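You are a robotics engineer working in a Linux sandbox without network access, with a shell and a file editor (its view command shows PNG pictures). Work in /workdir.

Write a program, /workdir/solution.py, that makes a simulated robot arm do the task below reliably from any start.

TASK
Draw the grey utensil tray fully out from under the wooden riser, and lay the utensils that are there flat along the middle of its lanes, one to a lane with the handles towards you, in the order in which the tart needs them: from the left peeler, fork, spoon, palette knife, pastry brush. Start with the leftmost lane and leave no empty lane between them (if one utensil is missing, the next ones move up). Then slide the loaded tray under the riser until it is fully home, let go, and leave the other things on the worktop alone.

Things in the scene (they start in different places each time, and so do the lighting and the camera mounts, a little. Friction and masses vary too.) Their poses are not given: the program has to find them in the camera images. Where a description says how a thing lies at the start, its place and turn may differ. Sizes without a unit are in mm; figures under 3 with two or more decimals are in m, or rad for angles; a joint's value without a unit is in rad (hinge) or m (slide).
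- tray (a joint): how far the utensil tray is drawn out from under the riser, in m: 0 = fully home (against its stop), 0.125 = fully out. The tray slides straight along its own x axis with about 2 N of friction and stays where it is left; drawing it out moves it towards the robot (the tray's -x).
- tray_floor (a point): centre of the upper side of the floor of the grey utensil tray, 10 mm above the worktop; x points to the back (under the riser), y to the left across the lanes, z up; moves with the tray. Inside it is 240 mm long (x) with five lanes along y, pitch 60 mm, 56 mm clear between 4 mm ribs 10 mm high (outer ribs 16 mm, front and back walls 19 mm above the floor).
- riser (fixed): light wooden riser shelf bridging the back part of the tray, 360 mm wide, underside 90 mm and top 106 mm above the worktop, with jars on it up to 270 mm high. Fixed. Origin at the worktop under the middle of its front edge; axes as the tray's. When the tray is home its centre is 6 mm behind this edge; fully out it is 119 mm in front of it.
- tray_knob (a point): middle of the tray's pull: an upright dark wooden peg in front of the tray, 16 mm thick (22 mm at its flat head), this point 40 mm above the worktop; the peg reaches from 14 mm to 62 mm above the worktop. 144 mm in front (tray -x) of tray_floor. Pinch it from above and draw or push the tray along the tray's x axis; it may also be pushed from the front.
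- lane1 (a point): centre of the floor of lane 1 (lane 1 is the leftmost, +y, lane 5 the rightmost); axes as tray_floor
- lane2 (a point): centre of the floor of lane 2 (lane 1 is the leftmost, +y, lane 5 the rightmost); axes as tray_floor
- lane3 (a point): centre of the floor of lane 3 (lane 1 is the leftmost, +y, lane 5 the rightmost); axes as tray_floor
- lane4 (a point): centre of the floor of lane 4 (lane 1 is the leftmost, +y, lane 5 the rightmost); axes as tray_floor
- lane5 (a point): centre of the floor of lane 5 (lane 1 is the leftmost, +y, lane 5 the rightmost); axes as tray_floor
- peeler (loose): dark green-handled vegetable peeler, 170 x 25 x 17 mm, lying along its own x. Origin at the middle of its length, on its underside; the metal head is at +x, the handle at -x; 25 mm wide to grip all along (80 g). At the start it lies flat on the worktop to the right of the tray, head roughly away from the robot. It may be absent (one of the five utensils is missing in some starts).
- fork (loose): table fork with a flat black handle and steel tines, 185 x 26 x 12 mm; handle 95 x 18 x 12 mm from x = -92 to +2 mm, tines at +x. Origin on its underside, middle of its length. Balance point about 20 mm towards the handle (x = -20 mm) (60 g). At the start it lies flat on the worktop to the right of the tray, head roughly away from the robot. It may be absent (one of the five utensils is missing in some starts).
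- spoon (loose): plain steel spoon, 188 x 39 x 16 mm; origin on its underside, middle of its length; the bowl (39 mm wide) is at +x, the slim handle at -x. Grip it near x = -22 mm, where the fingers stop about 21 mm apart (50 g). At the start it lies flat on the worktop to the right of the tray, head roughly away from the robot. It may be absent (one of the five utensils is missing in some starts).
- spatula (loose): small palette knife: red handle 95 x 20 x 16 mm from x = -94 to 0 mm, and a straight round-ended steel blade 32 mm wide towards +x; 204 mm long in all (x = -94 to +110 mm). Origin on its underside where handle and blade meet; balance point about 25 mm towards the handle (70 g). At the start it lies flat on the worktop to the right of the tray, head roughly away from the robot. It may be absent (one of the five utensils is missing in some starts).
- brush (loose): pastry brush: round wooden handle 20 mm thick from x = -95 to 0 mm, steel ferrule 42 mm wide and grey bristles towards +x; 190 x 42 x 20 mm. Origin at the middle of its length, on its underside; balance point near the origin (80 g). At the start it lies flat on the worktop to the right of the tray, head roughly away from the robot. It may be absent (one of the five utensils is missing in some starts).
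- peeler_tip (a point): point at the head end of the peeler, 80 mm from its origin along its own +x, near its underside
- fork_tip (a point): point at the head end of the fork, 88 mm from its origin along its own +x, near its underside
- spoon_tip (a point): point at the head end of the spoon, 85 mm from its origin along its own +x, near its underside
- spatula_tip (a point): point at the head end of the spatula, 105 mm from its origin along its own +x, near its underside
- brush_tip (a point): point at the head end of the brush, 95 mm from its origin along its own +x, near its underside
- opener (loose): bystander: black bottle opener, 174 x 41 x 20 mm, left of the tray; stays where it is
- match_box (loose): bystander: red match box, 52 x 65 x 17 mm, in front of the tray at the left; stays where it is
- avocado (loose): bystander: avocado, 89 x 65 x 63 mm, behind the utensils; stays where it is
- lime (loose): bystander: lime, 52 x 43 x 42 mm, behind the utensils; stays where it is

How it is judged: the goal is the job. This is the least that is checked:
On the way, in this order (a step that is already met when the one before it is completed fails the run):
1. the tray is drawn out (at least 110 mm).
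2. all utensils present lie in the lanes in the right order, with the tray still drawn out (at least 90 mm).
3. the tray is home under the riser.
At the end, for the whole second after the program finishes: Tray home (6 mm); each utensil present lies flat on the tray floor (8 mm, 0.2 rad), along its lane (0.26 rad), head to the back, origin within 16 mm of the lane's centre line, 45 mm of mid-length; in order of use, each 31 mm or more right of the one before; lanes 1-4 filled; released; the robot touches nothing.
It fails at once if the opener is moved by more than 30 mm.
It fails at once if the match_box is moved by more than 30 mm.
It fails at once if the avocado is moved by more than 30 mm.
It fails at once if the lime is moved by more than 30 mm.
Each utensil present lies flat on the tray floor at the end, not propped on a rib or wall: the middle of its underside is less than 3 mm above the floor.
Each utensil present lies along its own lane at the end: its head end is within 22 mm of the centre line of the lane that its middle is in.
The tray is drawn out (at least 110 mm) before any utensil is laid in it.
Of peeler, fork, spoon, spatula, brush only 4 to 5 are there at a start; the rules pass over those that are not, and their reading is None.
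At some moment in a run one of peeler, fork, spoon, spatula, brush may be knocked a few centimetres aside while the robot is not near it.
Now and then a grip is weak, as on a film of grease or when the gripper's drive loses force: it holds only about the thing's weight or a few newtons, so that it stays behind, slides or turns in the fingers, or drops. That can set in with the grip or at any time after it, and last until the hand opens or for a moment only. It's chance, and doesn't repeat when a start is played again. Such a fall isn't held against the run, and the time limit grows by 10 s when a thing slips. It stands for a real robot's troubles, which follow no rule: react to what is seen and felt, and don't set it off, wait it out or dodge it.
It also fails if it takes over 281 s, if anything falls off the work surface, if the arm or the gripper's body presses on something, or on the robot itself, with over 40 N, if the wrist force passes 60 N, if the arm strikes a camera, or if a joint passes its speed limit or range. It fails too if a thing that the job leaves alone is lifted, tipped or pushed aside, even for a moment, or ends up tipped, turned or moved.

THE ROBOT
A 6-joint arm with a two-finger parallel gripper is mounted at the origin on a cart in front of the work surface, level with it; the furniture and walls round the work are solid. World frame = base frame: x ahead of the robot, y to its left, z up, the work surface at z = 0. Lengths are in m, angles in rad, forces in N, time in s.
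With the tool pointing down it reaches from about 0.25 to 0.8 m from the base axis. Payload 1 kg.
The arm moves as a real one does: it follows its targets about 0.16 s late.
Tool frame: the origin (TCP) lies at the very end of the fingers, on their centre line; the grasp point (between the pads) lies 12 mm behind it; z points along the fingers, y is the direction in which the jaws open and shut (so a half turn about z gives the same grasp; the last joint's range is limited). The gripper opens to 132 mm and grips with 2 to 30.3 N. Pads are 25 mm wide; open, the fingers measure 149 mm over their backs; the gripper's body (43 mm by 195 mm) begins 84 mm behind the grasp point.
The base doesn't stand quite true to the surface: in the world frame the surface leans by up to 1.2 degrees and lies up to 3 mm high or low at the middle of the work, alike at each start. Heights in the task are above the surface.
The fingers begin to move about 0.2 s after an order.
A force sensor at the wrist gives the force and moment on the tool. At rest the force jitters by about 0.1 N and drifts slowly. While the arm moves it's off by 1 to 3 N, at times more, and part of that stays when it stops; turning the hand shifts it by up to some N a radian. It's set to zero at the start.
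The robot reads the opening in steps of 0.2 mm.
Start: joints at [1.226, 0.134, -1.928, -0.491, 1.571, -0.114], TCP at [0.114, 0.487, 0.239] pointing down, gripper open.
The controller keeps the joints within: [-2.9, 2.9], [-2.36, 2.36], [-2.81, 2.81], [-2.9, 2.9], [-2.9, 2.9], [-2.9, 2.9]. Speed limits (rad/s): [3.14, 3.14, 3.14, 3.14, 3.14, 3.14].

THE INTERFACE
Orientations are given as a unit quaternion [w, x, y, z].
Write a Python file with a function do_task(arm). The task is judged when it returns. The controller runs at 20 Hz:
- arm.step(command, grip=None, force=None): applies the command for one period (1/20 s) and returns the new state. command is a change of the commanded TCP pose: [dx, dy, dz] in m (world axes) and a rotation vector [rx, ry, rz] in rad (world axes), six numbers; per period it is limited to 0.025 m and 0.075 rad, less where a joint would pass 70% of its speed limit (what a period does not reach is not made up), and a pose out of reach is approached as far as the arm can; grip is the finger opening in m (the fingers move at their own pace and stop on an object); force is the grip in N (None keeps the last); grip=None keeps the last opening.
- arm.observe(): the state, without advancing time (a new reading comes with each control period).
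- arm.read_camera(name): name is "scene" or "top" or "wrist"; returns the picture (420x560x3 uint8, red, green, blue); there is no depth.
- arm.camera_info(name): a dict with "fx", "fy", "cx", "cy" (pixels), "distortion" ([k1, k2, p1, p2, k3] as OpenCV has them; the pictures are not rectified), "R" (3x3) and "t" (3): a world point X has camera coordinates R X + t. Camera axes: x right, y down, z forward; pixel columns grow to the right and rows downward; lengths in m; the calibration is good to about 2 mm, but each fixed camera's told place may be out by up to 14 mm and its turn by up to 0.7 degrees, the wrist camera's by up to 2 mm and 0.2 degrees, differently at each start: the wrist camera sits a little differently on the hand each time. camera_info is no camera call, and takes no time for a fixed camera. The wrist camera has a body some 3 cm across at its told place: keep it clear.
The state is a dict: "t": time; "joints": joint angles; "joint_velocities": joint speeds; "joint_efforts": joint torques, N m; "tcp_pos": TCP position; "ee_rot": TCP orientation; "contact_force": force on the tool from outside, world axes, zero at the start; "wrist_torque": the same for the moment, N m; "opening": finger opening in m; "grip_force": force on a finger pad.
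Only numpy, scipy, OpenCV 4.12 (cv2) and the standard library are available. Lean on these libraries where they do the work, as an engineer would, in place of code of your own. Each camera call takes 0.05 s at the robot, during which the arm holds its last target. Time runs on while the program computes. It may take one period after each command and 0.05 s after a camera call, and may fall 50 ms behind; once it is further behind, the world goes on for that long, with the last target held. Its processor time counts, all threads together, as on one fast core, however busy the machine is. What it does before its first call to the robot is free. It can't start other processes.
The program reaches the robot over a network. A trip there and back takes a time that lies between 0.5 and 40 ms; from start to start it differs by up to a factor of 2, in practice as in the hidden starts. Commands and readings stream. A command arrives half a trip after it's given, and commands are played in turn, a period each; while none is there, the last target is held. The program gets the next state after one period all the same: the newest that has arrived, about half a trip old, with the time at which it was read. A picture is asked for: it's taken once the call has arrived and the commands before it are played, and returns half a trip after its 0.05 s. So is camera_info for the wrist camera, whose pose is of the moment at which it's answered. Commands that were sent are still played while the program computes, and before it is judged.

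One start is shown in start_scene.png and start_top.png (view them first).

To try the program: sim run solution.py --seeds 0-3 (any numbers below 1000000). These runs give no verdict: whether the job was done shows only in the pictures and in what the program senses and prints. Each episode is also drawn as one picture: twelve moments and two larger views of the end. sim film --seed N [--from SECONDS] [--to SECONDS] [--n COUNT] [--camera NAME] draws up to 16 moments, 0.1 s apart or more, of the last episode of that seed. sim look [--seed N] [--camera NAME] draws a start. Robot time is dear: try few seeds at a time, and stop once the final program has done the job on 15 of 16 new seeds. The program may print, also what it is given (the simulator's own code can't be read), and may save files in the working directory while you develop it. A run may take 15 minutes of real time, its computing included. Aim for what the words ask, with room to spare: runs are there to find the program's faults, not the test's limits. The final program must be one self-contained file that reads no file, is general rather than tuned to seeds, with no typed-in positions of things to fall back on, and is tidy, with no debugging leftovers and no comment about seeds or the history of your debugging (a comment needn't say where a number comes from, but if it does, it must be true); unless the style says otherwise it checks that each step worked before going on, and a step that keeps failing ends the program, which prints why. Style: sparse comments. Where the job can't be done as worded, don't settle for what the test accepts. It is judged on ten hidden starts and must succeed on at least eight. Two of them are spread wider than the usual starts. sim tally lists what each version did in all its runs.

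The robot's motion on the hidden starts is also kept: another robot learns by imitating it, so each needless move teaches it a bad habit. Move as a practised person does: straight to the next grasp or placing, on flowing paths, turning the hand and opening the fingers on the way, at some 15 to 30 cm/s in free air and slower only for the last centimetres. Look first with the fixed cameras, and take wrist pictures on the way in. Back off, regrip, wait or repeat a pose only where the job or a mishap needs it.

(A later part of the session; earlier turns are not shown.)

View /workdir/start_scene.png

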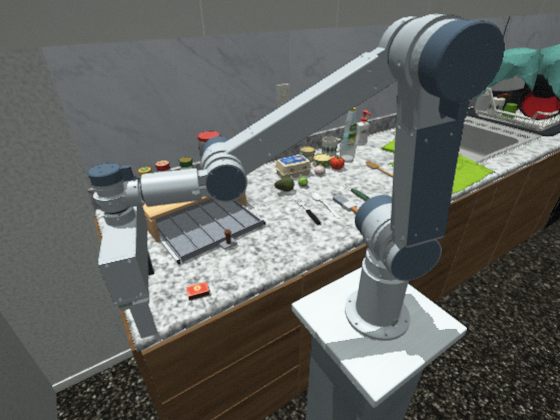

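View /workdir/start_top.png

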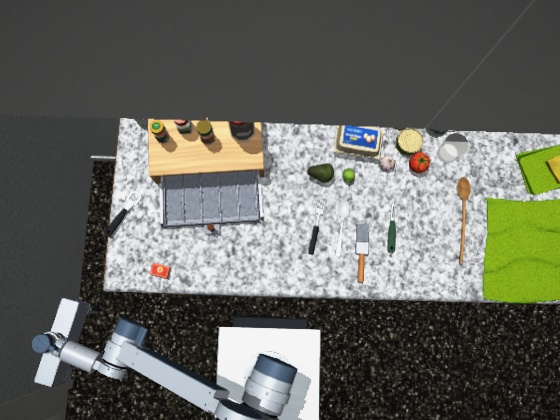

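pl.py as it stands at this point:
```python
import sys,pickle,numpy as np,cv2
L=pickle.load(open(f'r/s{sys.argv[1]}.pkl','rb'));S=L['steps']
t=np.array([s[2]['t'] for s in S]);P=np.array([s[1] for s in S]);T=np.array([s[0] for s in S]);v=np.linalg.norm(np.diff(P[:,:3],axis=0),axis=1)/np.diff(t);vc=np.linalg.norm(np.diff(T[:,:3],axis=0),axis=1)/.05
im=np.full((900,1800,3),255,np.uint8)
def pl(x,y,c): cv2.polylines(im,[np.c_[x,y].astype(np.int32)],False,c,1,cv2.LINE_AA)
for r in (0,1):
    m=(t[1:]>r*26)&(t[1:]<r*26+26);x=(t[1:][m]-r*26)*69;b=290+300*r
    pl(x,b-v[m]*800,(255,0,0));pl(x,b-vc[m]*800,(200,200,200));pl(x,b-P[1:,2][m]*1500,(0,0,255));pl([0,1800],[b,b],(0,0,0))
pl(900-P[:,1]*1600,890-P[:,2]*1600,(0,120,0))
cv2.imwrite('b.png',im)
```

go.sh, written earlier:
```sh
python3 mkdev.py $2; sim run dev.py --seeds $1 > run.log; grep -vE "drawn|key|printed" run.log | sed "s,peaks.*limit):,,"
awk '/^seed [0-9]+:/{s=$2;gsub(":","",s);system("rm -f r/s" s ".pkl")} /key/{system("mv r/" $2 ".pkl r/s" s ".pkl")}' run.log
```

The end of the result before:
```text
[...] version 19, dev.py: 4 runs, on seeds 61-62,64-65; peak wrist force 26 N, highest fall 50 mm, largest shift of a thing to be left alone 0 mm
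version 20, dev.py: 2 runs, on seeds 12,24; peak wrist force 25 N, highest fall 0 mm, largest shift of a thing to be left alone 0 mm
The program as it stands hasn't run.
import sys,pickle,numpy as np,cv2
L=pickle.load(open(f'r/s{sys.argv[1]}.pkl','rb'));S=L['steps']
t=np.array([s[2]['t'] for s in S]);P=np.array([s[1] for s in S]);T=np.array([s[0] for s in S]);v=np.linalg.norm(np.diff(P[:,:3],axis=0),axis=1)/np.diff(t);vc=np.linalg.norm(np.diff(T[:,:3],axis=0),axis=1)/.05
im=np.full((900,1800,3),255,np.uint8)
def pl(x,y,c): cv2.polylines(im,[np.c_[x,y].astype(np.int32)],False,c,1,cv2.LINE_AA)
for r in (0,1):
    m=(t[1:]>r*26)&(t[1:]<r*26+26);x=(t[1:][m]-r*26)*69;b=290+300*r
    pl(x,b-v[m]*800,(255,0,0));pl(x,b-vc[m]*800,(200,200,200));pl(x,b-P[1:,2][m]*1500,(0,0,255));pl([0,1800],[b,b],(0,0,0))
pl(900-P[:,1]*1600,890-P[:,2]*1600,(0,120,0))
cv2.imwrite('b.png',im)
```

```bash
cd /workdir && python3 pl.py 12; python3 an.py 24 p 42 70; python3 an.py 24 e | tail -22
```

View /workdir/b.png

View /workdir/a.png

```text
42.80-43.20 close -> 0.018798
43.20-46.00 carry pastry brush -0.019 [0.4681 0.1151 0.0019] -> False
45.55-46.00 lower 7.0 43.24923941051947 -> False
46.00-46.00 sight_in_hand pastry brush -0.019 -> (-0.019, 0.0, 0.0)
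46.00-46.98 lower 7.0 -> False
46.00-46.98 set_down pastry brush -0.019 [0.4681 0.1151 0.0019] False -> None
46.98-47.28 let_go 0.028797999999999997 pastry brush -> None
49.22-50.40 sight fork -> False
50.40-52.83 lower 4.0 -> False
50.40-53.23 pick fork False 0 -> (-0.02, True)
52.83-53.23 close -> 0.017111
53.23-54.38 carry fork -0.02 [0.4676 0.2951 0.0019] -> False
53.92-54.38 lower 7.0 51.23550504632967 -> False
54.38-54.38 sight_in_hand fork -0.02 -> (-0.02, 0.0, 0.0)
54.38-56.55 lower 7.0 -> True
54.38-56.55 set_down fork -0.02 [0.4676 0.2951 0.0019] True -> None
56.55-56.85 let_go 0.027352 fork -> None
58.63-59.41 lower 7.0 -> False
58.63-62.51 slide_tray 0.0 -> None
59.41-59.86 close -> 0.020485
59.86-61.21 run_to_stop 0.0 [ 0.9934  0.2012 -0.7516] -> True
61.21-61.51 let_go 0.042 -> None
```

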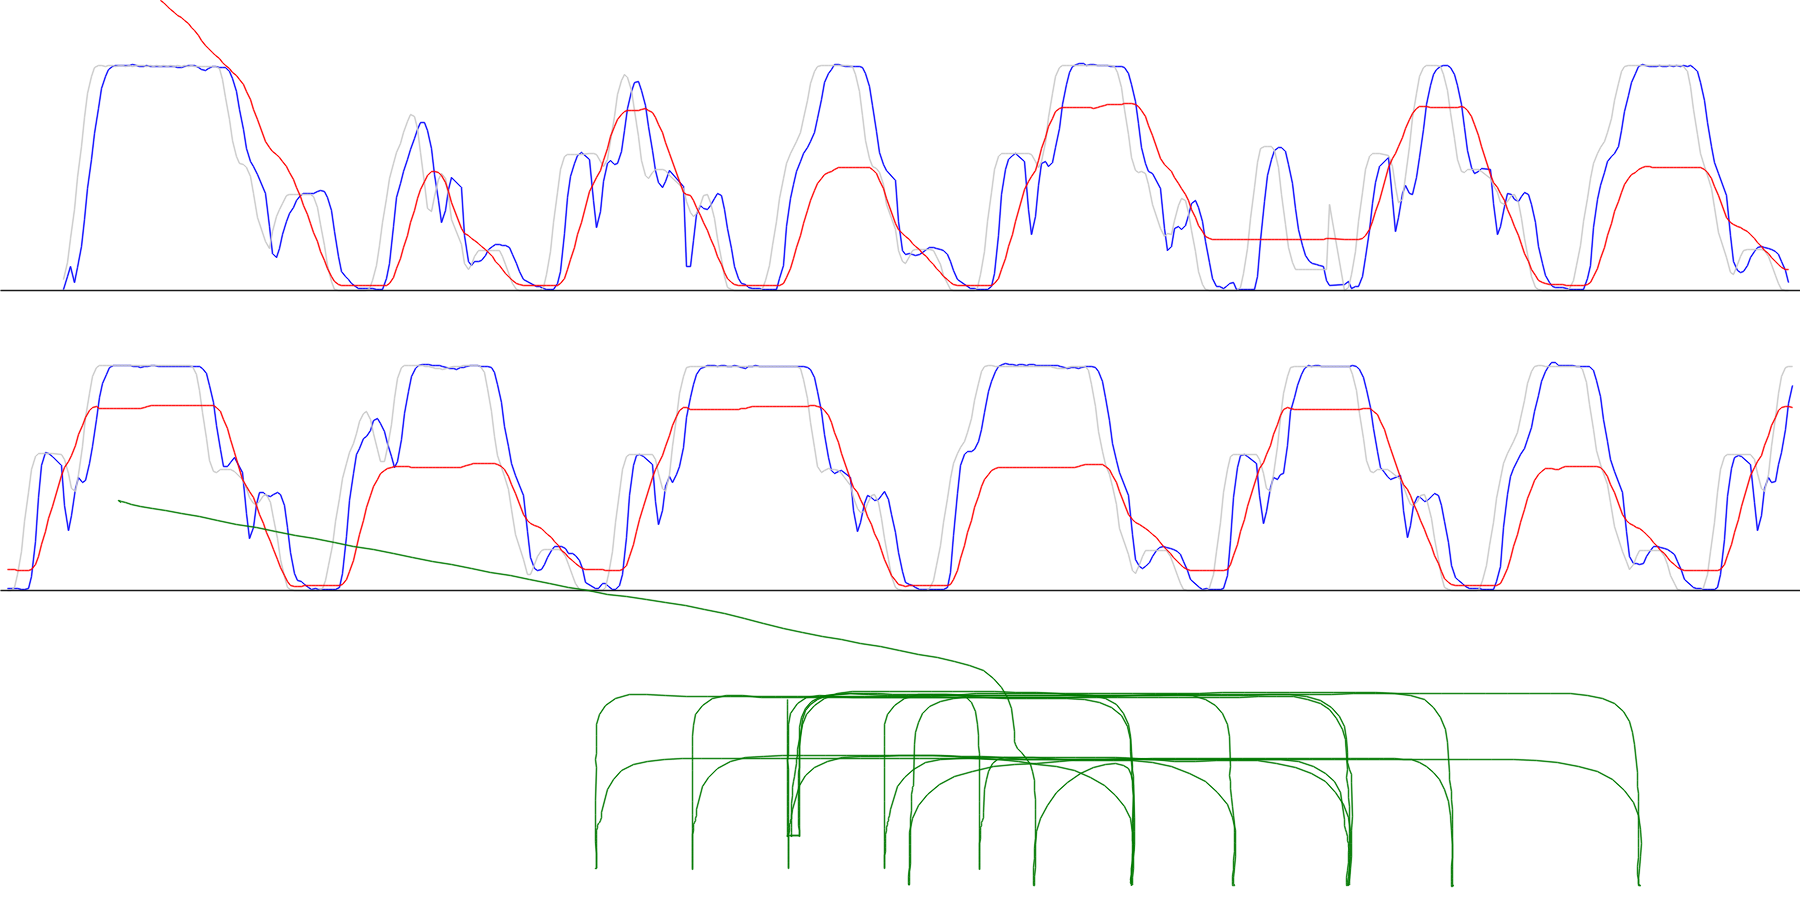

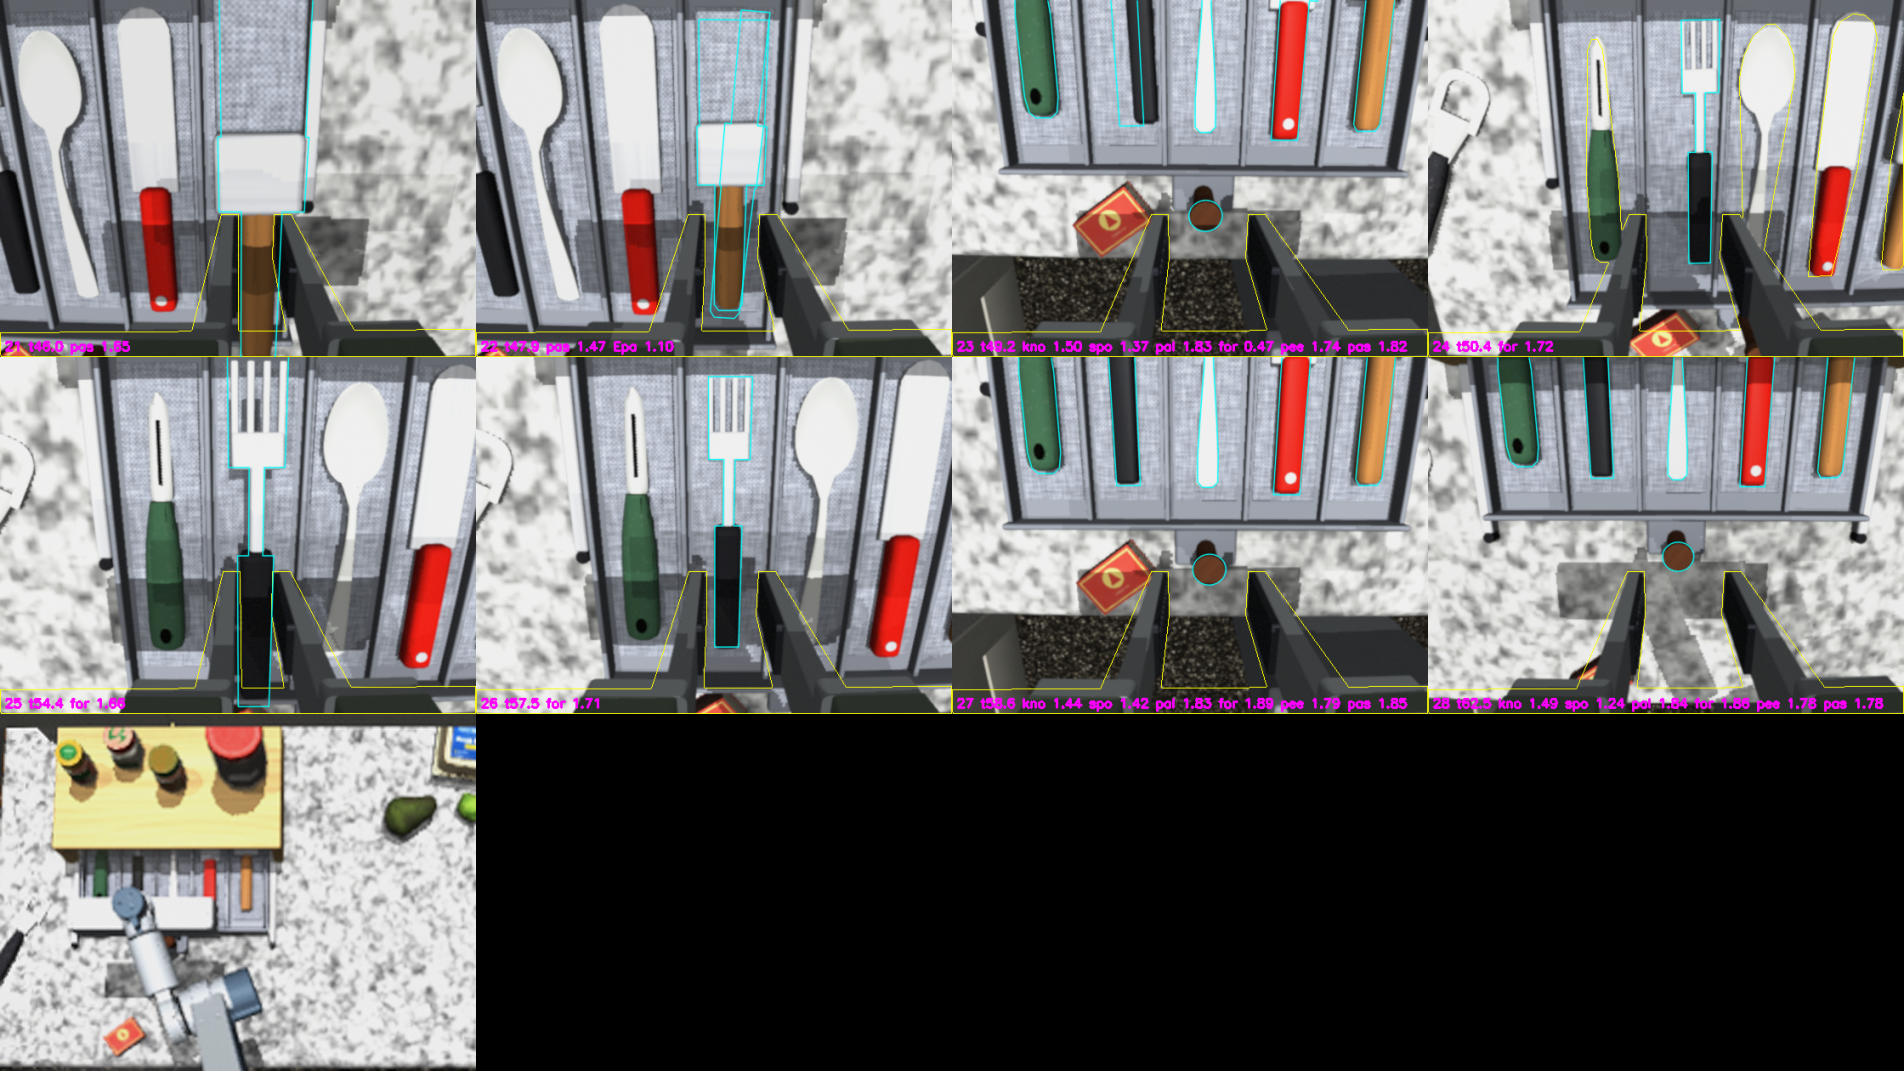

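```bash
cd /workdir && python3 -m pyflakes solution.py 2>&1 | head; md5sum solution.py; sim run solution.py --seeds 100-103 | tee fin.log; cat > mont.py <<'E'
import sys,glob,cv2,numpy as np
ims=[]
for s in sys.argv[1:]:
    f=max(glob.glob(f'pics/film_*_{s}.png'),key=lambda f:int(f.split('_')[1]));im=cv2.imread(f)
    c=im[-450:].copy();cv2.putText(c,s,(10,440),0,1,(255,0,255),2);ims.append(cv2.resize(c,None,fx=.8,fy=.8,interpolation=cv2.INTER_AREA))
if len(ims)%2: ims.append(ims[0]*0)
cv2.imwrite('a.png',np.vstack([np.hstack(ims[i:i+2]) for i in range(0,len(ims),2)]))
E
python3 mont.py 100 101 102 103; sim tally | tail -1
```

View /workdir/a.png

```text
e97b21e7fe157909280dd38142f00a95  solution.py
seed 100: ran (46.42 s, 1.22 s of it while the program computed)
  peaks (forces smoothed over 0.04 s; joint_speed as a share of its limit): {'wrist_N': 22.06, 'joint_speed': 0.32}
seed 101: ran (61.85 s, 1.18 s of it while the program computed)
  peaks (forces smoothed over 0.04 s; joint_speed as a share of its limit): {'wrist_N': 21.54, 'joint_speed': 0.3}
  printed:
    the fork has left its lane
seed 102: ran (48.03 s, 0.89 s of it while the program computed)
  peaks (forces smoothed over 0.04 s; joint_speed as a share of its limit): {'wrist_N': 24.9, 'joint_speed': 0.3}
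  printed:
    missed the fork
seed 103: ran (54.13 s, 1.29 s of it while the program computed)
  peaks (forces smoothed over 0.04 s; joint_speed as a share of its limit): {'wrist_N': 24.4, 'joint_speed': 0.24}
seed 100 drawn, picture: /workdir/pics/film_139_100.png
seed 101 drawn, picture: /workdir/pics/film_139_101.png
seed 102 drawn, picture: /workdir/pics/film_139_102.png
seed 103 drawn, picture: /workdir/pics/film_139_103.png
4 run
version 21, solution.py as it stands: 4 runs, on seeds 100-103; peak wrist force 25 N, highest fall 1 mm, largest shift of a thing to be left alone 0 mm
```

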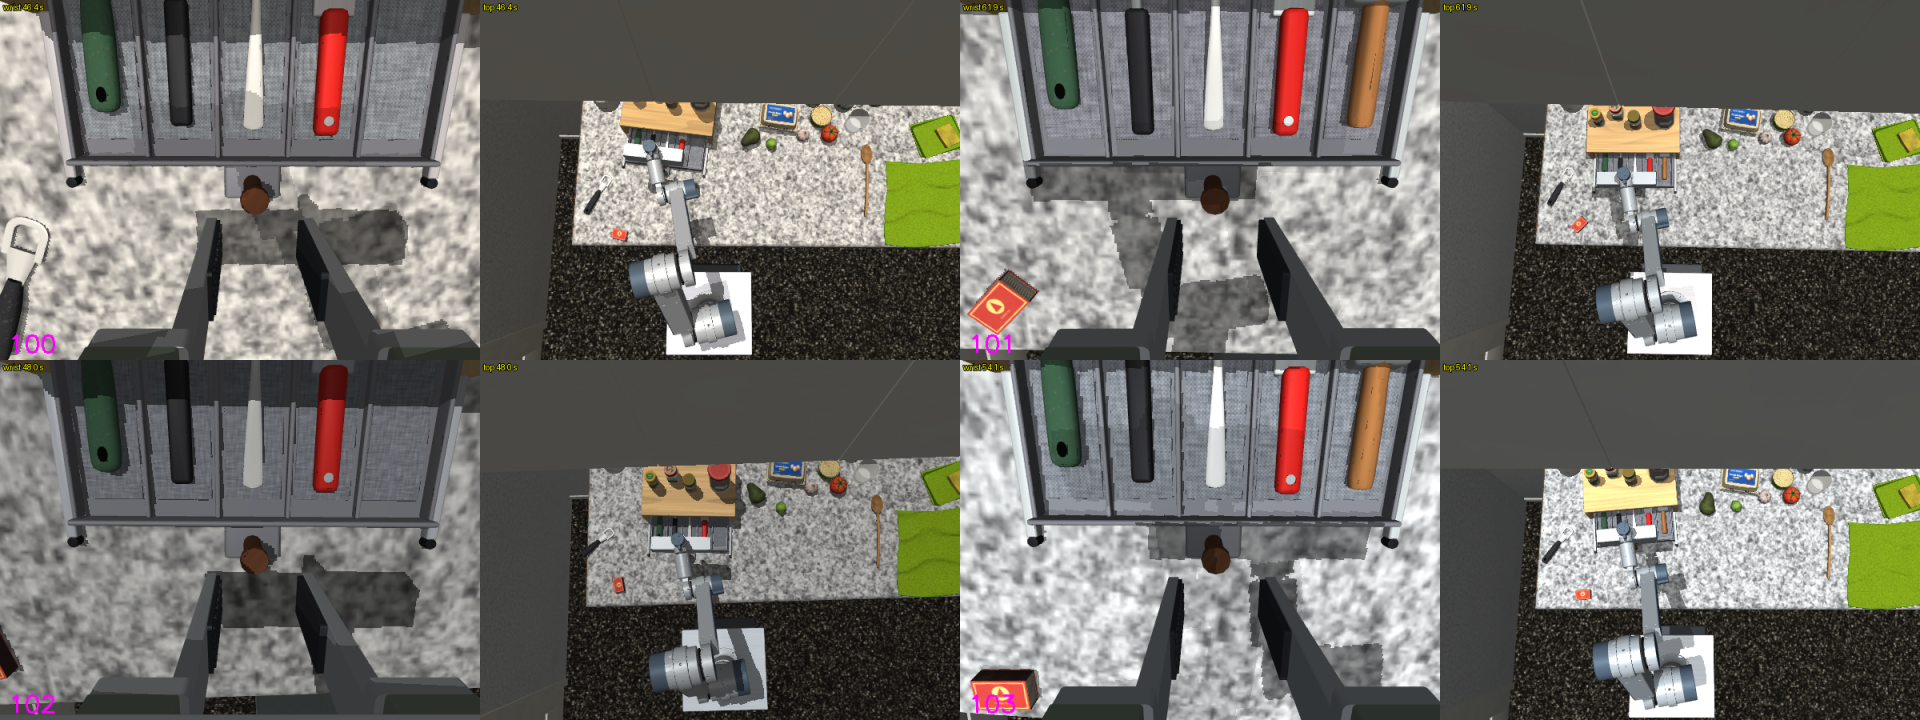

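```bash
cd /workdir && sim film --seed 102 --from 15.5 --to 23 --n 16 --camera wrist
```

```text
picture: /workdir/pics/part_4_102.png
```

View /workdir/pics/part_4_102.png

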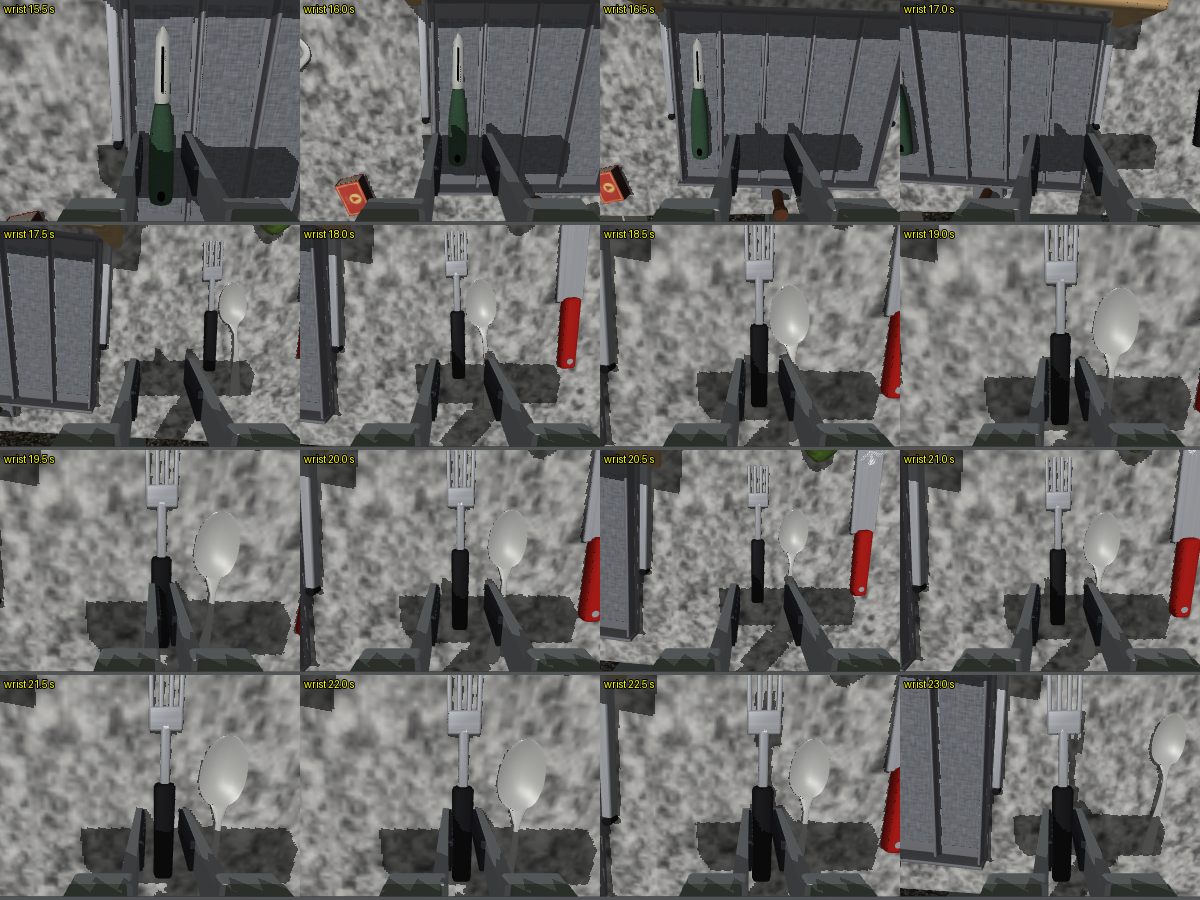

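```bash
cd /workdir && cat > fz.py <<'E'
import pickle,glob,numpy as np
mx=[];big=[]
for f in sorted(glob.glob('r/s*.pkl')):
    try:L=pickle.load(open(f,'rb'))
    except: continue
    S=L['steps'];t=np.array([s[2]['t'] for s in S]);F=np.array([s[2]['contact_force'][2] for s in S]);Z=np.array([s[1][2] for s in S])
    for e in L['ev']:
        if e[2]=='lower' and e[3][0]==7.0:
            m=np.where((t>=e[0]-1e-6)&(t<=e[1]+1e-6))[0]
            if len(m)<3: continue
            d=F[m]-F[m[0]];mx.append(d.max())
            if d.max()>4.5: big.append((f,round(e[0],2),e[4],np.round(F[m[0]],1),np.round(F[m[d.argmax()]-3:m[d.argmax()]+4],1),round(Z[m[d.argmax()]]*1e3,1)))
print(len(mx),np.percentile(mx,[50,90,97,99]))
for b in big: print(*b)
E
python3 fz.py; bash go.sh 102; python3 an.py 102 e | sed -n 14,26p;  python3 an.py 102 s 18.2 19.6
```

```text
553 [1.13601436 3.26152593 8.56195591 9.5693134 ]
r/s0.pkl 28.32 True -0.5 [-0.4  0.2  0.5  8.6 10.2  8.3  9.9] 15.4
r/s24.pkl 54.38 True -0.6 [-0.6  3.6  6.3  8.2 10.  11.2  9.5] 19.7
r/s36.pkl 28.62 True -1.7 [-0.7 -0.5  1.8  7.2  7.4  6.2  7.2] 15.4
r/s40.pkl 19.09 True -1.5 [-0.9 -0.5  0.5  4.8  5.9  6.3  0. ] 17.2
r/s41.pkl 24.18 True -1.0 [ 1.2  3.4  5.2  7.9 10.2  0.6 -0.3] 16.3
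r/s42.pkl 72.41 True -1.9 [0.6 4.  5.2 7.6 9.7 9.8 8.8] 17.8
r/s43.pkl 59.05 True 0.8 [ 0.   2.2  4.4  7.5  9.9 10.9  9.3] 17.3
r/s44.pkl 38.42 True 0.8 [2.3 4.9 5.2 7.7 8.5 9.2 7.9] 17.3
r/s45.pkl 18.63 True -0.5 [-0.9  0.2  3.6  6.2  8.4  4.6  0.9] 20.1
r/s45.pkl 53.73 True -1.8 [-0.9  0.5  5.2  7.9  8.5  9.3  8.2] 18.8
r/s46.pkl 19.76 True -0.6 [-0.5  2.9  4.9  7.4  9.6  0.7  0. ] 20.2
r/s46.pkl 34.27 True -0.1 [-1.  -0.7  5.1  8.7 11.6 12.3  5.5] 19.8
r/s46.pkl 55.48 True -1.1 [-1.2 -1.   5.8  9.1 12.2 13.6  9. ] 24.2
r/s46.pkl 77.22 True -0.9 [-0.7 -0.3  4.2  7.9 10.2 10.8  9.8] 18.2
r/s47.pkl 19.04 True 0.4 [0.7 4.3 5.3 7.2 8.8 1.  0. ] 22.5
r/s48.pkl 20.06 True -0.9 [-1.  -1.   3.6  6.8  9.1  8.5  8.3] 20.1
r/s48.pkl 45.08 True -0.4 [-0.5 -0.7 -0.7  6.7 11.  10.1 10.2] 20.1
r/s49.pkl 46.53 True -1.3 [-0.7 -0.6 -0.8  6.5  9.4  8.3  8.3] 20.1
r/s49.pkl 70.08 True -0.7 [-0.8 -1.1  4.1  7.   9.6 10.   8.9] 19.9
r/s50.pkl 13.19 True -1.6 [-0.7 -1.2 -1.   5.4  6.   7.7  0.5] 26.2
r/s50.pkl 27.62 True -0.4 [-0.5  3.4  5.7  8.2 10.2  8.9 10.1] 20.0
r/s50.pkl 35.15 True 0.3 [-0.5 -0.9  5.7  8.9 10.5  9.4 10.2] 19.9
r/s50.pkl 42.58 True -0.9 [-0.6 -0.6 -0.4  5.2  6.4  4.8  5.5] 20.1
r/s50.pkl 50.05 True -0.3 [ 3.8  3.9  6.8  9.5 11.5 11.5 11.3] 20.1
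r/s50.pkl 58.23 True -0.5 [-0.6 -0.6 -0.4  6.6  9.8  8.9  8.9] 19.9
r/s50.pkl 65.65 True 0.3 [-0.4 -0.7  4.2  8.1  9.7  9.3  9.7] 19.6
r/s50.pkl 75.33 True -1.3 [ 6.   5.5  6.  10.2 11.7 11.6 10.2] 19.8
r/s50.pkl 82.92 True -0.9 [-0.7 -1.   2.4  6.5  9.2  9.4  8.9] 19.5
r/s53.pkl 11.94 True -0.6 [-0.8 -0.8  5.1  7.4  8.8  5.  -0.2] 20.0
r/s53.pkl 19.39 True 0.8 [-0.9 -0.9  3.6  7.   8.3 -0.6  0.1] 19.9
r/s53.pkl 29.33 True 0.4 [-0.5  0.   5.4  7.9  9.9  9.2 10.4] 20.1
r/s53.pkl 36.79 True -0.5 [-0.6  3.3  4.6  7.3  9.1  8.7  3.6] 20.3
r/s53.pkl 46.01 True -0.2 [-0.6 -0.1 -0.2  5.8  7.7  5.8  7.8] 19.9
r/s53.pkl 53.42 True -0.9 [-0.5 -0.4  5.1  8.9 10.6  9.4 10.3] 19.9
r/s53.pkl 63.23 True -0.8 [-0.2 -0.4 -0.3  6.   8.6  7.2 10.7] 20.0
r/s53.pkl 70.6 True -0.5 [-0.8 -0.7  4.8  8.   9.9  9.9 10.4] 19.8
r/s53.pkl 78.16 True 0.0 [3.  4.8 5.5 6.4 6.7 6.1 5.3] 28.0
r/s53.pkl 84.69 True -0.1 [-0.5  0.4  4.4  7.3  9.9 11.5 11.2] 24.9
r/s60.pkl 29.84 True 0.2 [-0.5 -0.5  5.3  8.8 10.4 10.9  9.8] 20.1
r/s61.pkl 21.95 True -0.9 [-0.9 -0.8  5.8  8.1 10.4  1.7  0.8] 20.1
r/s62.pkl 50.38 True -1.0 [-0.6 -0.7  4.1  7.   9.   7.6  3.8] 20.2
r/s63.pkl 19.43 True -1.0 [-0.8 -0.5  4.   6.5  8.9  0.6  0.4] 20.2
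r/s64.pkl 56.3 True -1.3 [-1.2 -1.2  3.6  5.6  8.5  8.3 10.4] 20.0
r/s65.pkl 32.45 True 0.6 [ 0.1 -0.2  6.9 10.2 11.6 12.2 10.7] 20.3
r/s95206.pkl 46.27 True -2.0 [-0.6 -0.9 -0.1  7.2 11.5 10.7 11.5] 20.1
seed 102: ran (50.65 s, 0.88 s of it while the program computed)
   {'wrist_N': 24.88, 'joint_speed': 0.3}
    missed the fork
    lost hold of the fork
1 run
13.84-14.82 lower 7.0 -> False
13.84-14.82 set_down peeler -0.015 [ 0.4664  0.2445 -0.0489] False -> None
14.82-15.08 let_go 0.034823 peeler -> None
15.68-18.01 sight fork -> False
18.01-18.73 lower 7.0 -> True
18.01-19.23 pick fork False 0 -> (None, False)
18.73-19.23 close -> 0.000482
19.23-19.49 let_go 0.027999999999999997 fork -> None
19.49-20.69 sight fork -> False
20.69-21.52 lower 7.0 -> False
20.69-21.92 pick fork False 1 -> (-0.032, False)
21.52-21.92 close -> 0.017834
21.92-22.42 carry fork -0.032 [ 0.4635  0.1846 -0.0489] -> False
18.23 [ 456.7 -197.1   44.8   98.8] [ 454.3 -197.8   64.2   87.4] [-0.4  0.7  0.6] [ 0.002  0.017 -0.   ] 40.0 0.03 0.0
18.27 [ 459.7 -196.4   40.1  107.9] [ 454.7 -198.    59.6   88.7] [0.3 1.  1.1] [-0.016 -0.002 -0.008] 40.0 0.03 0.0
18.32 [ 461.5 -196.    35.3  113.3] [ 454.3 -197.8   53.7   91.1] [-1.3  0.2  0.7] [0.011 0.024 0.003] 37.4 0.03 0.0
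18.38 [ 461.8 -195.9   29.9  114.4] [ 454.5 -197.5   47.7   95. ] [-1.4 -0.3  0.3] [-0.002  0.045 -0.001] 32.5 0.03 0.0
18.43 [ 461.8 -195.9   24.   114.4] [ 456.1 -197.4   42.5  100. ] [ 0.8  0.5 -0.6] [-0.005  0.014  0.003] 30.8 0.03 0.0
18.48 [ 461.8 -195.9   18.1  114.4] [ 458.  -197.5   37.7  104.1] [ 1.3 -0.9  0.7] [-0.007 -0.008  0.002] 30.4 0.03 0.0
18.52 [ 461.8 -195.9   12.6  114.4] [ 459.3 -197.5   32.6  106.7] [ 0.7 -0.5  0.1] [-0.002 -0.005 -0.009] 30.1 0.03 0.0
18.57 [ 461.8 -195.9    8.1  114.4] [ 459.8 -197.4   27.1  108.1] [ 0.7 -1.6  0.3] [-0.     0.001  0.005] 30.1 0.03 0.0
18.62 [ 461.8 -195.9    4.9  114.4] [ 459.8 -197.3   21.4  108.8] [-0.1 -0.6  0.4] [ 0.008  0.004 -0.003] 30.1 0.03 0.0
18.68 [ 461.8 -195.9    3.   114.4] [ 459.6 -197.1   15.9  109.1] [-0.4  0.5 -0.2] [-0.002  0.008  0.003] 30.1 0.03 0.0
18.73 [ 461.8 -195.9    2.2  114.4] [ 460.1 -197.1   11.6  109.6] [-3.3  4.4 13.6] [ 0.356  0.317 -0.009] 29.9 0.03 7.4
18.77 [ 460.1 -197.1   12.1  109.6] [ 461.6 -197.5    9.2  110.2] [-2.5  2.  13.8] [ 0.153  0.311 -0.029] 29.9 0.0 4.4
18.82 [ 460.1 -197.1   12.1  109.6] [ 462.2 -197.7    7.6  110.6] [2.3 0.7 2.6] [ 0.068 -0.195  0.013] 29.9 0.0 0.6
18.88 [ 460.1 -197.1   12.1  109.6] [ 461.3 -197.2    7.2  110.5] [-0.1 -0.4  0.2] [-0.036  0.006 -0.01 ] 29.9 0.0 0.0
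18.93 [ 460.1 -197.1   12.1  109.6] [ 461.1 -197.1    8.4  110.5] [ 0.1  0.2 -0.4] [-0.006  0.024 -0.008] 29.9 0.0 0.0
18.98 [ 460.1 -197.1   12.1  109.6] [ 461.4 -197.2   10.4  110.6] [ 0.  -0.   0.1] [0.009 0.01  0.003] 27.2 0.0 0.0
19.02 [ 460.1 -197.1   12.1  109.6] [ 461.5 -197.3   11.8  110.5] [0.2 0.3 0.4] [ 0.011  0.006 -0.004] 18.6 0.0 0.0
19.07 [ 460.1 -197.1   12.1  109.6] [ 461.3 -197.2   12.4  110.5] [ 0.2  0.4 -0.2] [0.006 0.011 0.001] 8.0 0.0 0.0
19.12 [ 460.1 -197.1   12.1  109.6] [ 461.  -197.    12.5  110.5] [0.3 0.  0.1] [-0.004  0.009 -0.01 ] 2.9 0.0 0.0
19.18 [ 460.1 -197.1   12.1  109.6] [ 460.8 -196.8   12.4  110.5] [ 0.1 -0.1 -0.2] [ 0.001  0.009 -0.011] 1.0 0.0 0.0
19.23 [ 460.1 -197.1   12.1  109.6] [ 460.6 -196.7   12.4  110.5] [ 0.2 -0.1 -0.2] [-0.003  0.015 -0.002] 0.5 0.0 0.0
19.27 [ 460.1 -197.1   12.1  109.6] [ 460.5 -196.7   12.4  110.5] [ 0.1  0.  -0.2] [-0.     0.01   0.001] 0.5 0.027999999999999997 0.0
19.39 [ 460.1 -197.1   12.1  109.6] [ 460.4 -196.6   12.5  110.5] [ 0.1 -0.1 -0.1] [0.002 0.009 0.007] 0.5 0.027999999999999997 0.0
19.44 [ 460.1 -197.1   12.1  109.6] [ 460.4 -196.6   12.5  110.5] [ 0.2  0.  -0.1] [-0.009  0.    -0.006] 0.5 0.027999999999999997 0.0
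19.49 [ 460.1 -197.1   12.1  109.6] [ 460.4 -196.6   12.5  110.5] [ 0.2  0.1 -0. ] [-0.001  0.009  0.002] 5.8 0.027999999999999997 0.0
19.54 [ 460.1 -197.1   12.3  109.6] [ 460.4 -196.6   12.6  110.5] [0.3 0.1 0. ] [ 0.002  0.003 -0.002] 15.4 0.04 0.0
19.59 [ 460.1 -197.1   13.2  109.6] [ 460.4 -196.5   12.6  110.5] [ 0.3  0.  -0.1] [ 0.005  0.011 -0.001] 23.6 0.04 0.0
```

```bash
cd /workdir && python3 an.py 102 f | head -40; python3 an.py 102 p 17 27;  python3 an.py 102 s 17.7 18.25; python3 an.py 102 s 21.3 22.5
```

View /workdir/a.png

```text
1 3.20 wr knob 0.002 1.14 [ 0.4204  0.1262 -0.0495] [-12.  -10.8   0. ] 0ms
1 3.20 wr knob 0.001 1.24 [ 0.4203  0.1267 -0.0495] [-0.2  0.5  0. ] 3ms
1 3.20 wr wall 0.001 0.86 [ 0.5623  0.1197 -0.0489] [-1.8  0.   0.6] 27ms
3 6.76 wr knob 0.002 1.18 [ 0.3167  0.1309 -0.0489] [ 0.1 -0.7  0. ] 0ms
3 6.76 wr knob 0.001 1.35 [ 0.3172  0.1311 -0.0489] [0.5 0.2 0. ] 3ms
4 9.47 wr peeler 0.002 1.59 [ 0.4781 -0.4041  0.2174] [-3.   1.9  3. ] 10ms
4 9.47 wr peeler 0.001 1.68 [ 0.4783 -0.4041  0.2138] [ 0.2 -0.  -3.6] 12ms
5 13.84 wr peeler 0.002 1.75 [ 0.4681  0.2372 -0.0486] [-0.1 -0.5  0. ] 0ms
5 13.84 wr peeler 0.001 1.80 [ 0.4678  0.2378 -0.0486] [-0.3  0.6  0. ] 3ms
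5 13.84 wr peeler 0.001 1.80 [ 0.4681  0.2375 -0.0386] [-0.2 -0.1 10. ] 3ms
7 15.68 wr peeler 0.002 1.77 [ 0.4657  0.2445 -0.0432] [-0.7 -0.   5.7] 11ms
7 15.68 wr peeler 0.001 1.80 [ 0.4655  0.2446 -0.0413] [-0.2  0.1  1.9] 15ms
8 18.01 wr fork 0.002 1.57 [ 0.4937 -0.1923  0.1043] [-1.9  2.4 19.6] 11ms
8 18.01 wr fork 0.001 1.68 [ 0.4936 -0.1922  0.1144] [-0.1  0.1 10.2] 12ms
10 20.69 wr fork 0.002 1.58 [ 0.4936 -0.1925  0.1126] [-0.  -0.2 -1.8] 13ms
10 20.69 wr fork 0.001 1.62 [ 0.4936 -0.1922  0.1178] [-0.   0.2  5.2] 11ms
11 23.27 wr fork 0.002 1.58 [ 0.4935 -0.192   0.1134] [-0.1 -0.1 -4.5] 13ms
11 23.27 wr fork 0.001 1.62 [ 0.4933 -0.1921  0.1156] [-0.2 -0.1  2.2] 11ms
12 26.78 wr fork 0.002 1.66 [ 0.4654  0.1775 -0.0505] [ 0.5 -0.3  0. ] 0ms
12 26.78 wr fork 0.001 1.68 [ 0.4649  0.1776 -0.0505] [-0.5  0.1  0. ] 3ms
12 26.78 wr fork 0.001 1.70 [ 0.4651  0.1777 -0.0605] [  0.3  -0.  -10. ] 7ms
14 28.62 wr fork 0.002 1.76 [ 0.464   0.1846 -0.0496] [ 0.5  0.1 -0.6] 15ms
14 28.62 wr fork 0.001 1.73 [ 0.4639  0.1849 -0.0507] [-0.2  0.2 -1.1] 12ms
15 30.89 wr spoon 0.002 1.32 [ 0.4491 -0.2427  0.0927] [-4.5  0.4 -6.4] 15ms
15 30.89 wr spoon 0.001 1.43 [ 0.4492 -0.2428  0.0916] [ 0.1 -0.1 -1.1] 15ms
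16 34.27 wr spoon 0.002 1.69 [ 0.462   0.1171 -0.0504] [-0.4 -0.3 -0.2] 14ms
16 34.27 wr spoon 0.001 1.72 [ 0.4621  0.1172 -0.0515] [ 0.1  0.1 -1.1] 16ms
16 34.27 wr spoon 0.001 1.72 [ 0.4621  0.1173 -0.0533] [-0.3 -0.1 -3. ] 8ms
18 36.11 wr spoon 0.002 1.62 [ 0.4621  0.1246 -0.0524] [ 0.6 -0.  -3.4] 17ms
18 36.11 wr spoon 0.001 1.64 [ 0.4617  0.1247 -0.0517] [-0.4  0.1  0.7] 16ms
19 38.48 wr palette knife 0.002 1.55 [ 0.5219 -0.3316  0.1733] [-3.5  2.  -4.7] 11ms
19 38.48 wr palette knife 0.001 1.64 [ 0.5225 -0.3316  0.1744] [ 0.6 -0.1  1.1] 15ms
20 42.34 wr palette knife 0.002 1.74 [ 0.4512  0.0583 -0.05  ] [ 0.1 -1.4  0. ] 1ms
20 42.34 wr palette knife 0.001 1.78 [ 0.4522  0.0589 -0.05  ] [1.  0.7 0. ] 3ms
20 42.34 wr palette knife 0.001 1.68 [ 0.452   0.0589 -0.04  ] [ 0.9 -0.7 10. ] 3ms
21 44.22 wr palette knife 0.002 1.69 [ 0.4493  0.065  -0.0359] [-0.8 -0.2 13. ] 15ms
21 44.22 wr palette knife 0.001 1.65 [ 0.4498  0.0652 -0.0436] [ 0.5  0.3 -7.7] 15ms
22 45.33 wr knob 0.002 1.24 [ 0.3166  0.1315 -0.0489] [-0.6 -0.2  0. ] 0ms
22 45.33 wr knob 0.001 1.41 [ 0.3168  0.1313 -0.0489] [ 0.3 -0.2  0. ] 4ms
22 45.33 wr spoon 0.002 1.58 [ 0.4593  0.1247 -0.0524] [-2.1 -0.1 -0.7] 3ms
17.71 [ 452.  -193.7  105.7   83.3] [ 452.7 -168.5  120.9   77. ] [ 0.4 -0.6  0.5] [-0.045  0.004 -0.004] 40.0 0.04 0.0
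17.76 [ 452.  -196.4   98.8   84.1] [ 452.4 -177.3  118.3   79.1] [-0.1 -0.2  0.8] [-0.04   0.015  0.007] 40.0 0.04 0.0
17.81 [ 452.  -197.8   91.3   84.5] [ 452.5 -184.4  114.6   80.8] [-0.5  0.5  1.7] [-0.039  0.005  0.002] 40.0 0.04 0.0
17.86 [ 452.  -198.2   83.8   84.7] [ 452.5 -189.6  109.5   82.1] [-0.7  0.2  0.6] [-0.042  0.009 -0.008] 40.0 0.04 0.0
17.91 [ 452.  -198.2   76.3   84.7] [ 452.4 -193.1  103.1   83.2] [0.5 0.1 0.4] [-0.023  0.025  0.017] 40.0 0.04 0.0
17.96 [ 452.  -198.2   68.8   84.7] [ 452.8 -195.3   96.4   84. ] [-0.3 -0.1 -0.1] [-0.011  0.019  0.009] 40.0 0.04 0.0
18.01 [ 452.  -198.2   61.6   84.7] [ 453.6 -196.8   89.6   84.8] [ 0.9 -0.3 -0.3] [-0.011  0.013  0.003] 40.0 0.04 0.0
18.12 [ 452.3 -198.1   55.2   85.5] [ 454.7 -198.1   73.6   86.2] [-0.5  0.6 -0.4] [-0.007  0.01  -0.001] 40.0 0.03 0.0
18.18 [ 453.8 -197.8   49.7   90.1] [ 454.1 -197.7   68.2   86.7] [-0.   0.7 -0.6] [0.009 0.022 0.006] 40.0 0.03 0.0
18.23 [ 456.7 -197.1   44.8   98.8] [ 454.3 -197.8   64.2   87.4] [-0.4  0.7  0.6] [ 0.002  0.017 -0.   ] 40.0 0.03 0.0
21.32 [ 461.8 -196.     4.9  117.8] [ 461.1 -196.1   20.2  116.3] [-1.2 -0.9 -0.9] [ 0.002  0.004 -0.003] 30.1 0.03 0.0
21.37 [ 461.8 -196.     3.   117.8] [ 460.3 -195.7   14.4  116.3] [ 0.1 -0.3 -1. ] [-0.002  0.011 -0.003] 30.1 0.03 0.0
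21.42 [ 461.8 -196.     2.2  117.8] [ 459.6 -195.3    9.4  116.5] [-0.8  0.4 -0.7] [-0.005  0.019 -0.003] 29.9 0.03 0.0
21.47 [ 461.8 -196.     2.   117.8] [ 459.  -194.8    5.5  116.7] [-0.6  0.1 -0.5] [ 0.011  0.026 -0.004] 29.9 0.03 0.0
21.52 [ 461.8 -196.     2.   117.8] [ 459.1 -194.7    3.1  116.9] [-0.1  0.4 -0.8] [0.014 0.017 0.004] 29.9 0.03 0.0
21.57 [ 461.8 -196.     2.   117.8] [ 459.6 -195.     2.2  117.2] [0.2 0.2 0. ] [-0.001  0.014  0.002] 29.9 0.0 0.0
21.62 [ 461.8 -196.     2.   117.8] [ 460.4 -195.3    2.2  117.4] [0.5 0.1 0.2] [0.001 0.006 0.006] 29.9 0.0 0.0
21.67 [ 461.8 -196.     2.   117.8] [ 461.  -195.5    2.5  117.6] [ 0.3  0.3 -0. ] [-0.008 -0.007 -0.003] 29.9 0.0 0.0
21.72 [ 461.8 -196.     2.   117.8] [ 461.5 -195.7    2.7  117.8] [ 0.2  0.4 -0.4] [ 0.002  0.008 -0.006] 29.9 0.0 0.0
21.77 [ 461.8 -196.     2.   117.8] [ 461.7 -195.8    2.8  117.8] [ 0.1  0.2 -0.3] [ 0.002  0.007 -0.001] 27.2 0.0 0.0
21.82 [ 461.8 -196.     2.   117.8] [ 461.8 -195.7    2.9  117.9] [-0.   0.5 -0.1] [-0.001  0.004  0.008] 18.6 0.0 0.1
21.87 [ 461.8 -196.     2.   117.8] [ 461.9 -195.7    2.9  117.9] [ 0.   0.2 -0.7] [-0.01   0.027 -0.002] 17.8 0.0 12.0
21.92 [ 461.8 -196.     2.   117.8] [ 461.9 -195.7    2.9  118. ] [-0.5  0.4  1.4] [ 0.058  0.139 -0.006] 17.8 0.0 12.0
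21.97 [ 461.8 -196.     2.1  117.8] [ 462.  -195.8    2.9  117.9] [-0.5  0.7  1.5] [0.061 0.149 0.001] 17.8 0.0 12.0
22.02 [ 461.8 -196.     2.7  117.8] [ 462.1 -195.8    2.9  117.9] [0.  0.4 0.7] [ 0.039  0.038 -0.003] 17.8 0.0 9.0
22.07 [ 461.8 -196.     4.2  117.8] [ 462.  -195.8    2.8  117.9] [ 0.2  0.5 -0.1] [ 0.034 -0.005  0.001] 18.1 0.0 2.1
22.12 [ 461.8 -196.     7.   117.8] [ 462.1 -195.8    2.8  117.9] [ 0.1  0.5 -0.1] [ 0.032 -0.005 -0.002] 18.1 0.0 1.6
22.17 [ 461.8 -196.    11.3  117.8] [ 462.  -195.8    2.8  117.9] [ 0.4 -0.1  0.1] [-0.052 -0.026 -0.001] 18.1 0.0 1.6
22.22 [ 461.8 -196.    17.   117.8] [ 461.4 -195.5    2.9  117.9] [ 0.3  0.2 -1.1] [-0.024  0.002 -0.002] 18.1 0.0 1.5
22.27 [ 461.8 -196.    23.9  117.8] [ 461.2 -195.3    4.8  117.9] [-0.1 -0.1 -0.7] [0.033 0.019 0.001] 18.1 0.0 1.5
22.32 [ 461.7 -195.7   31.8  117.6] [ 461.8 -195.6    9.1  117.9] [ 0.3 -0.3 -1.1] [0.028 0.02  0.006] 17.8 0.0 1.5
22.37 [ 461.1 -194.3   40.3  117. ] [ 462.7 -196.1   15.4  117.9] [-0.2 -0.8 -1.3] [-0.004  0.01  -0.001] 8.9 0.0 0.0
22.42 [ 459.8 -191.3   48.7  115.8] [ 463.5 -196.4   22.7  117.9] [ 0.2 -1.  -1.3] [-0.016  0.003  0.005] 3.1 0.0 0.0
22.47 [ 459.8 -191.3   48.8  115.8] [ 463.6 -196.1   30.6  118.3] [-0.9 -0.8  0.4] [-0.025 -0.005  0.001] 1.2 0.04 0.0
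```

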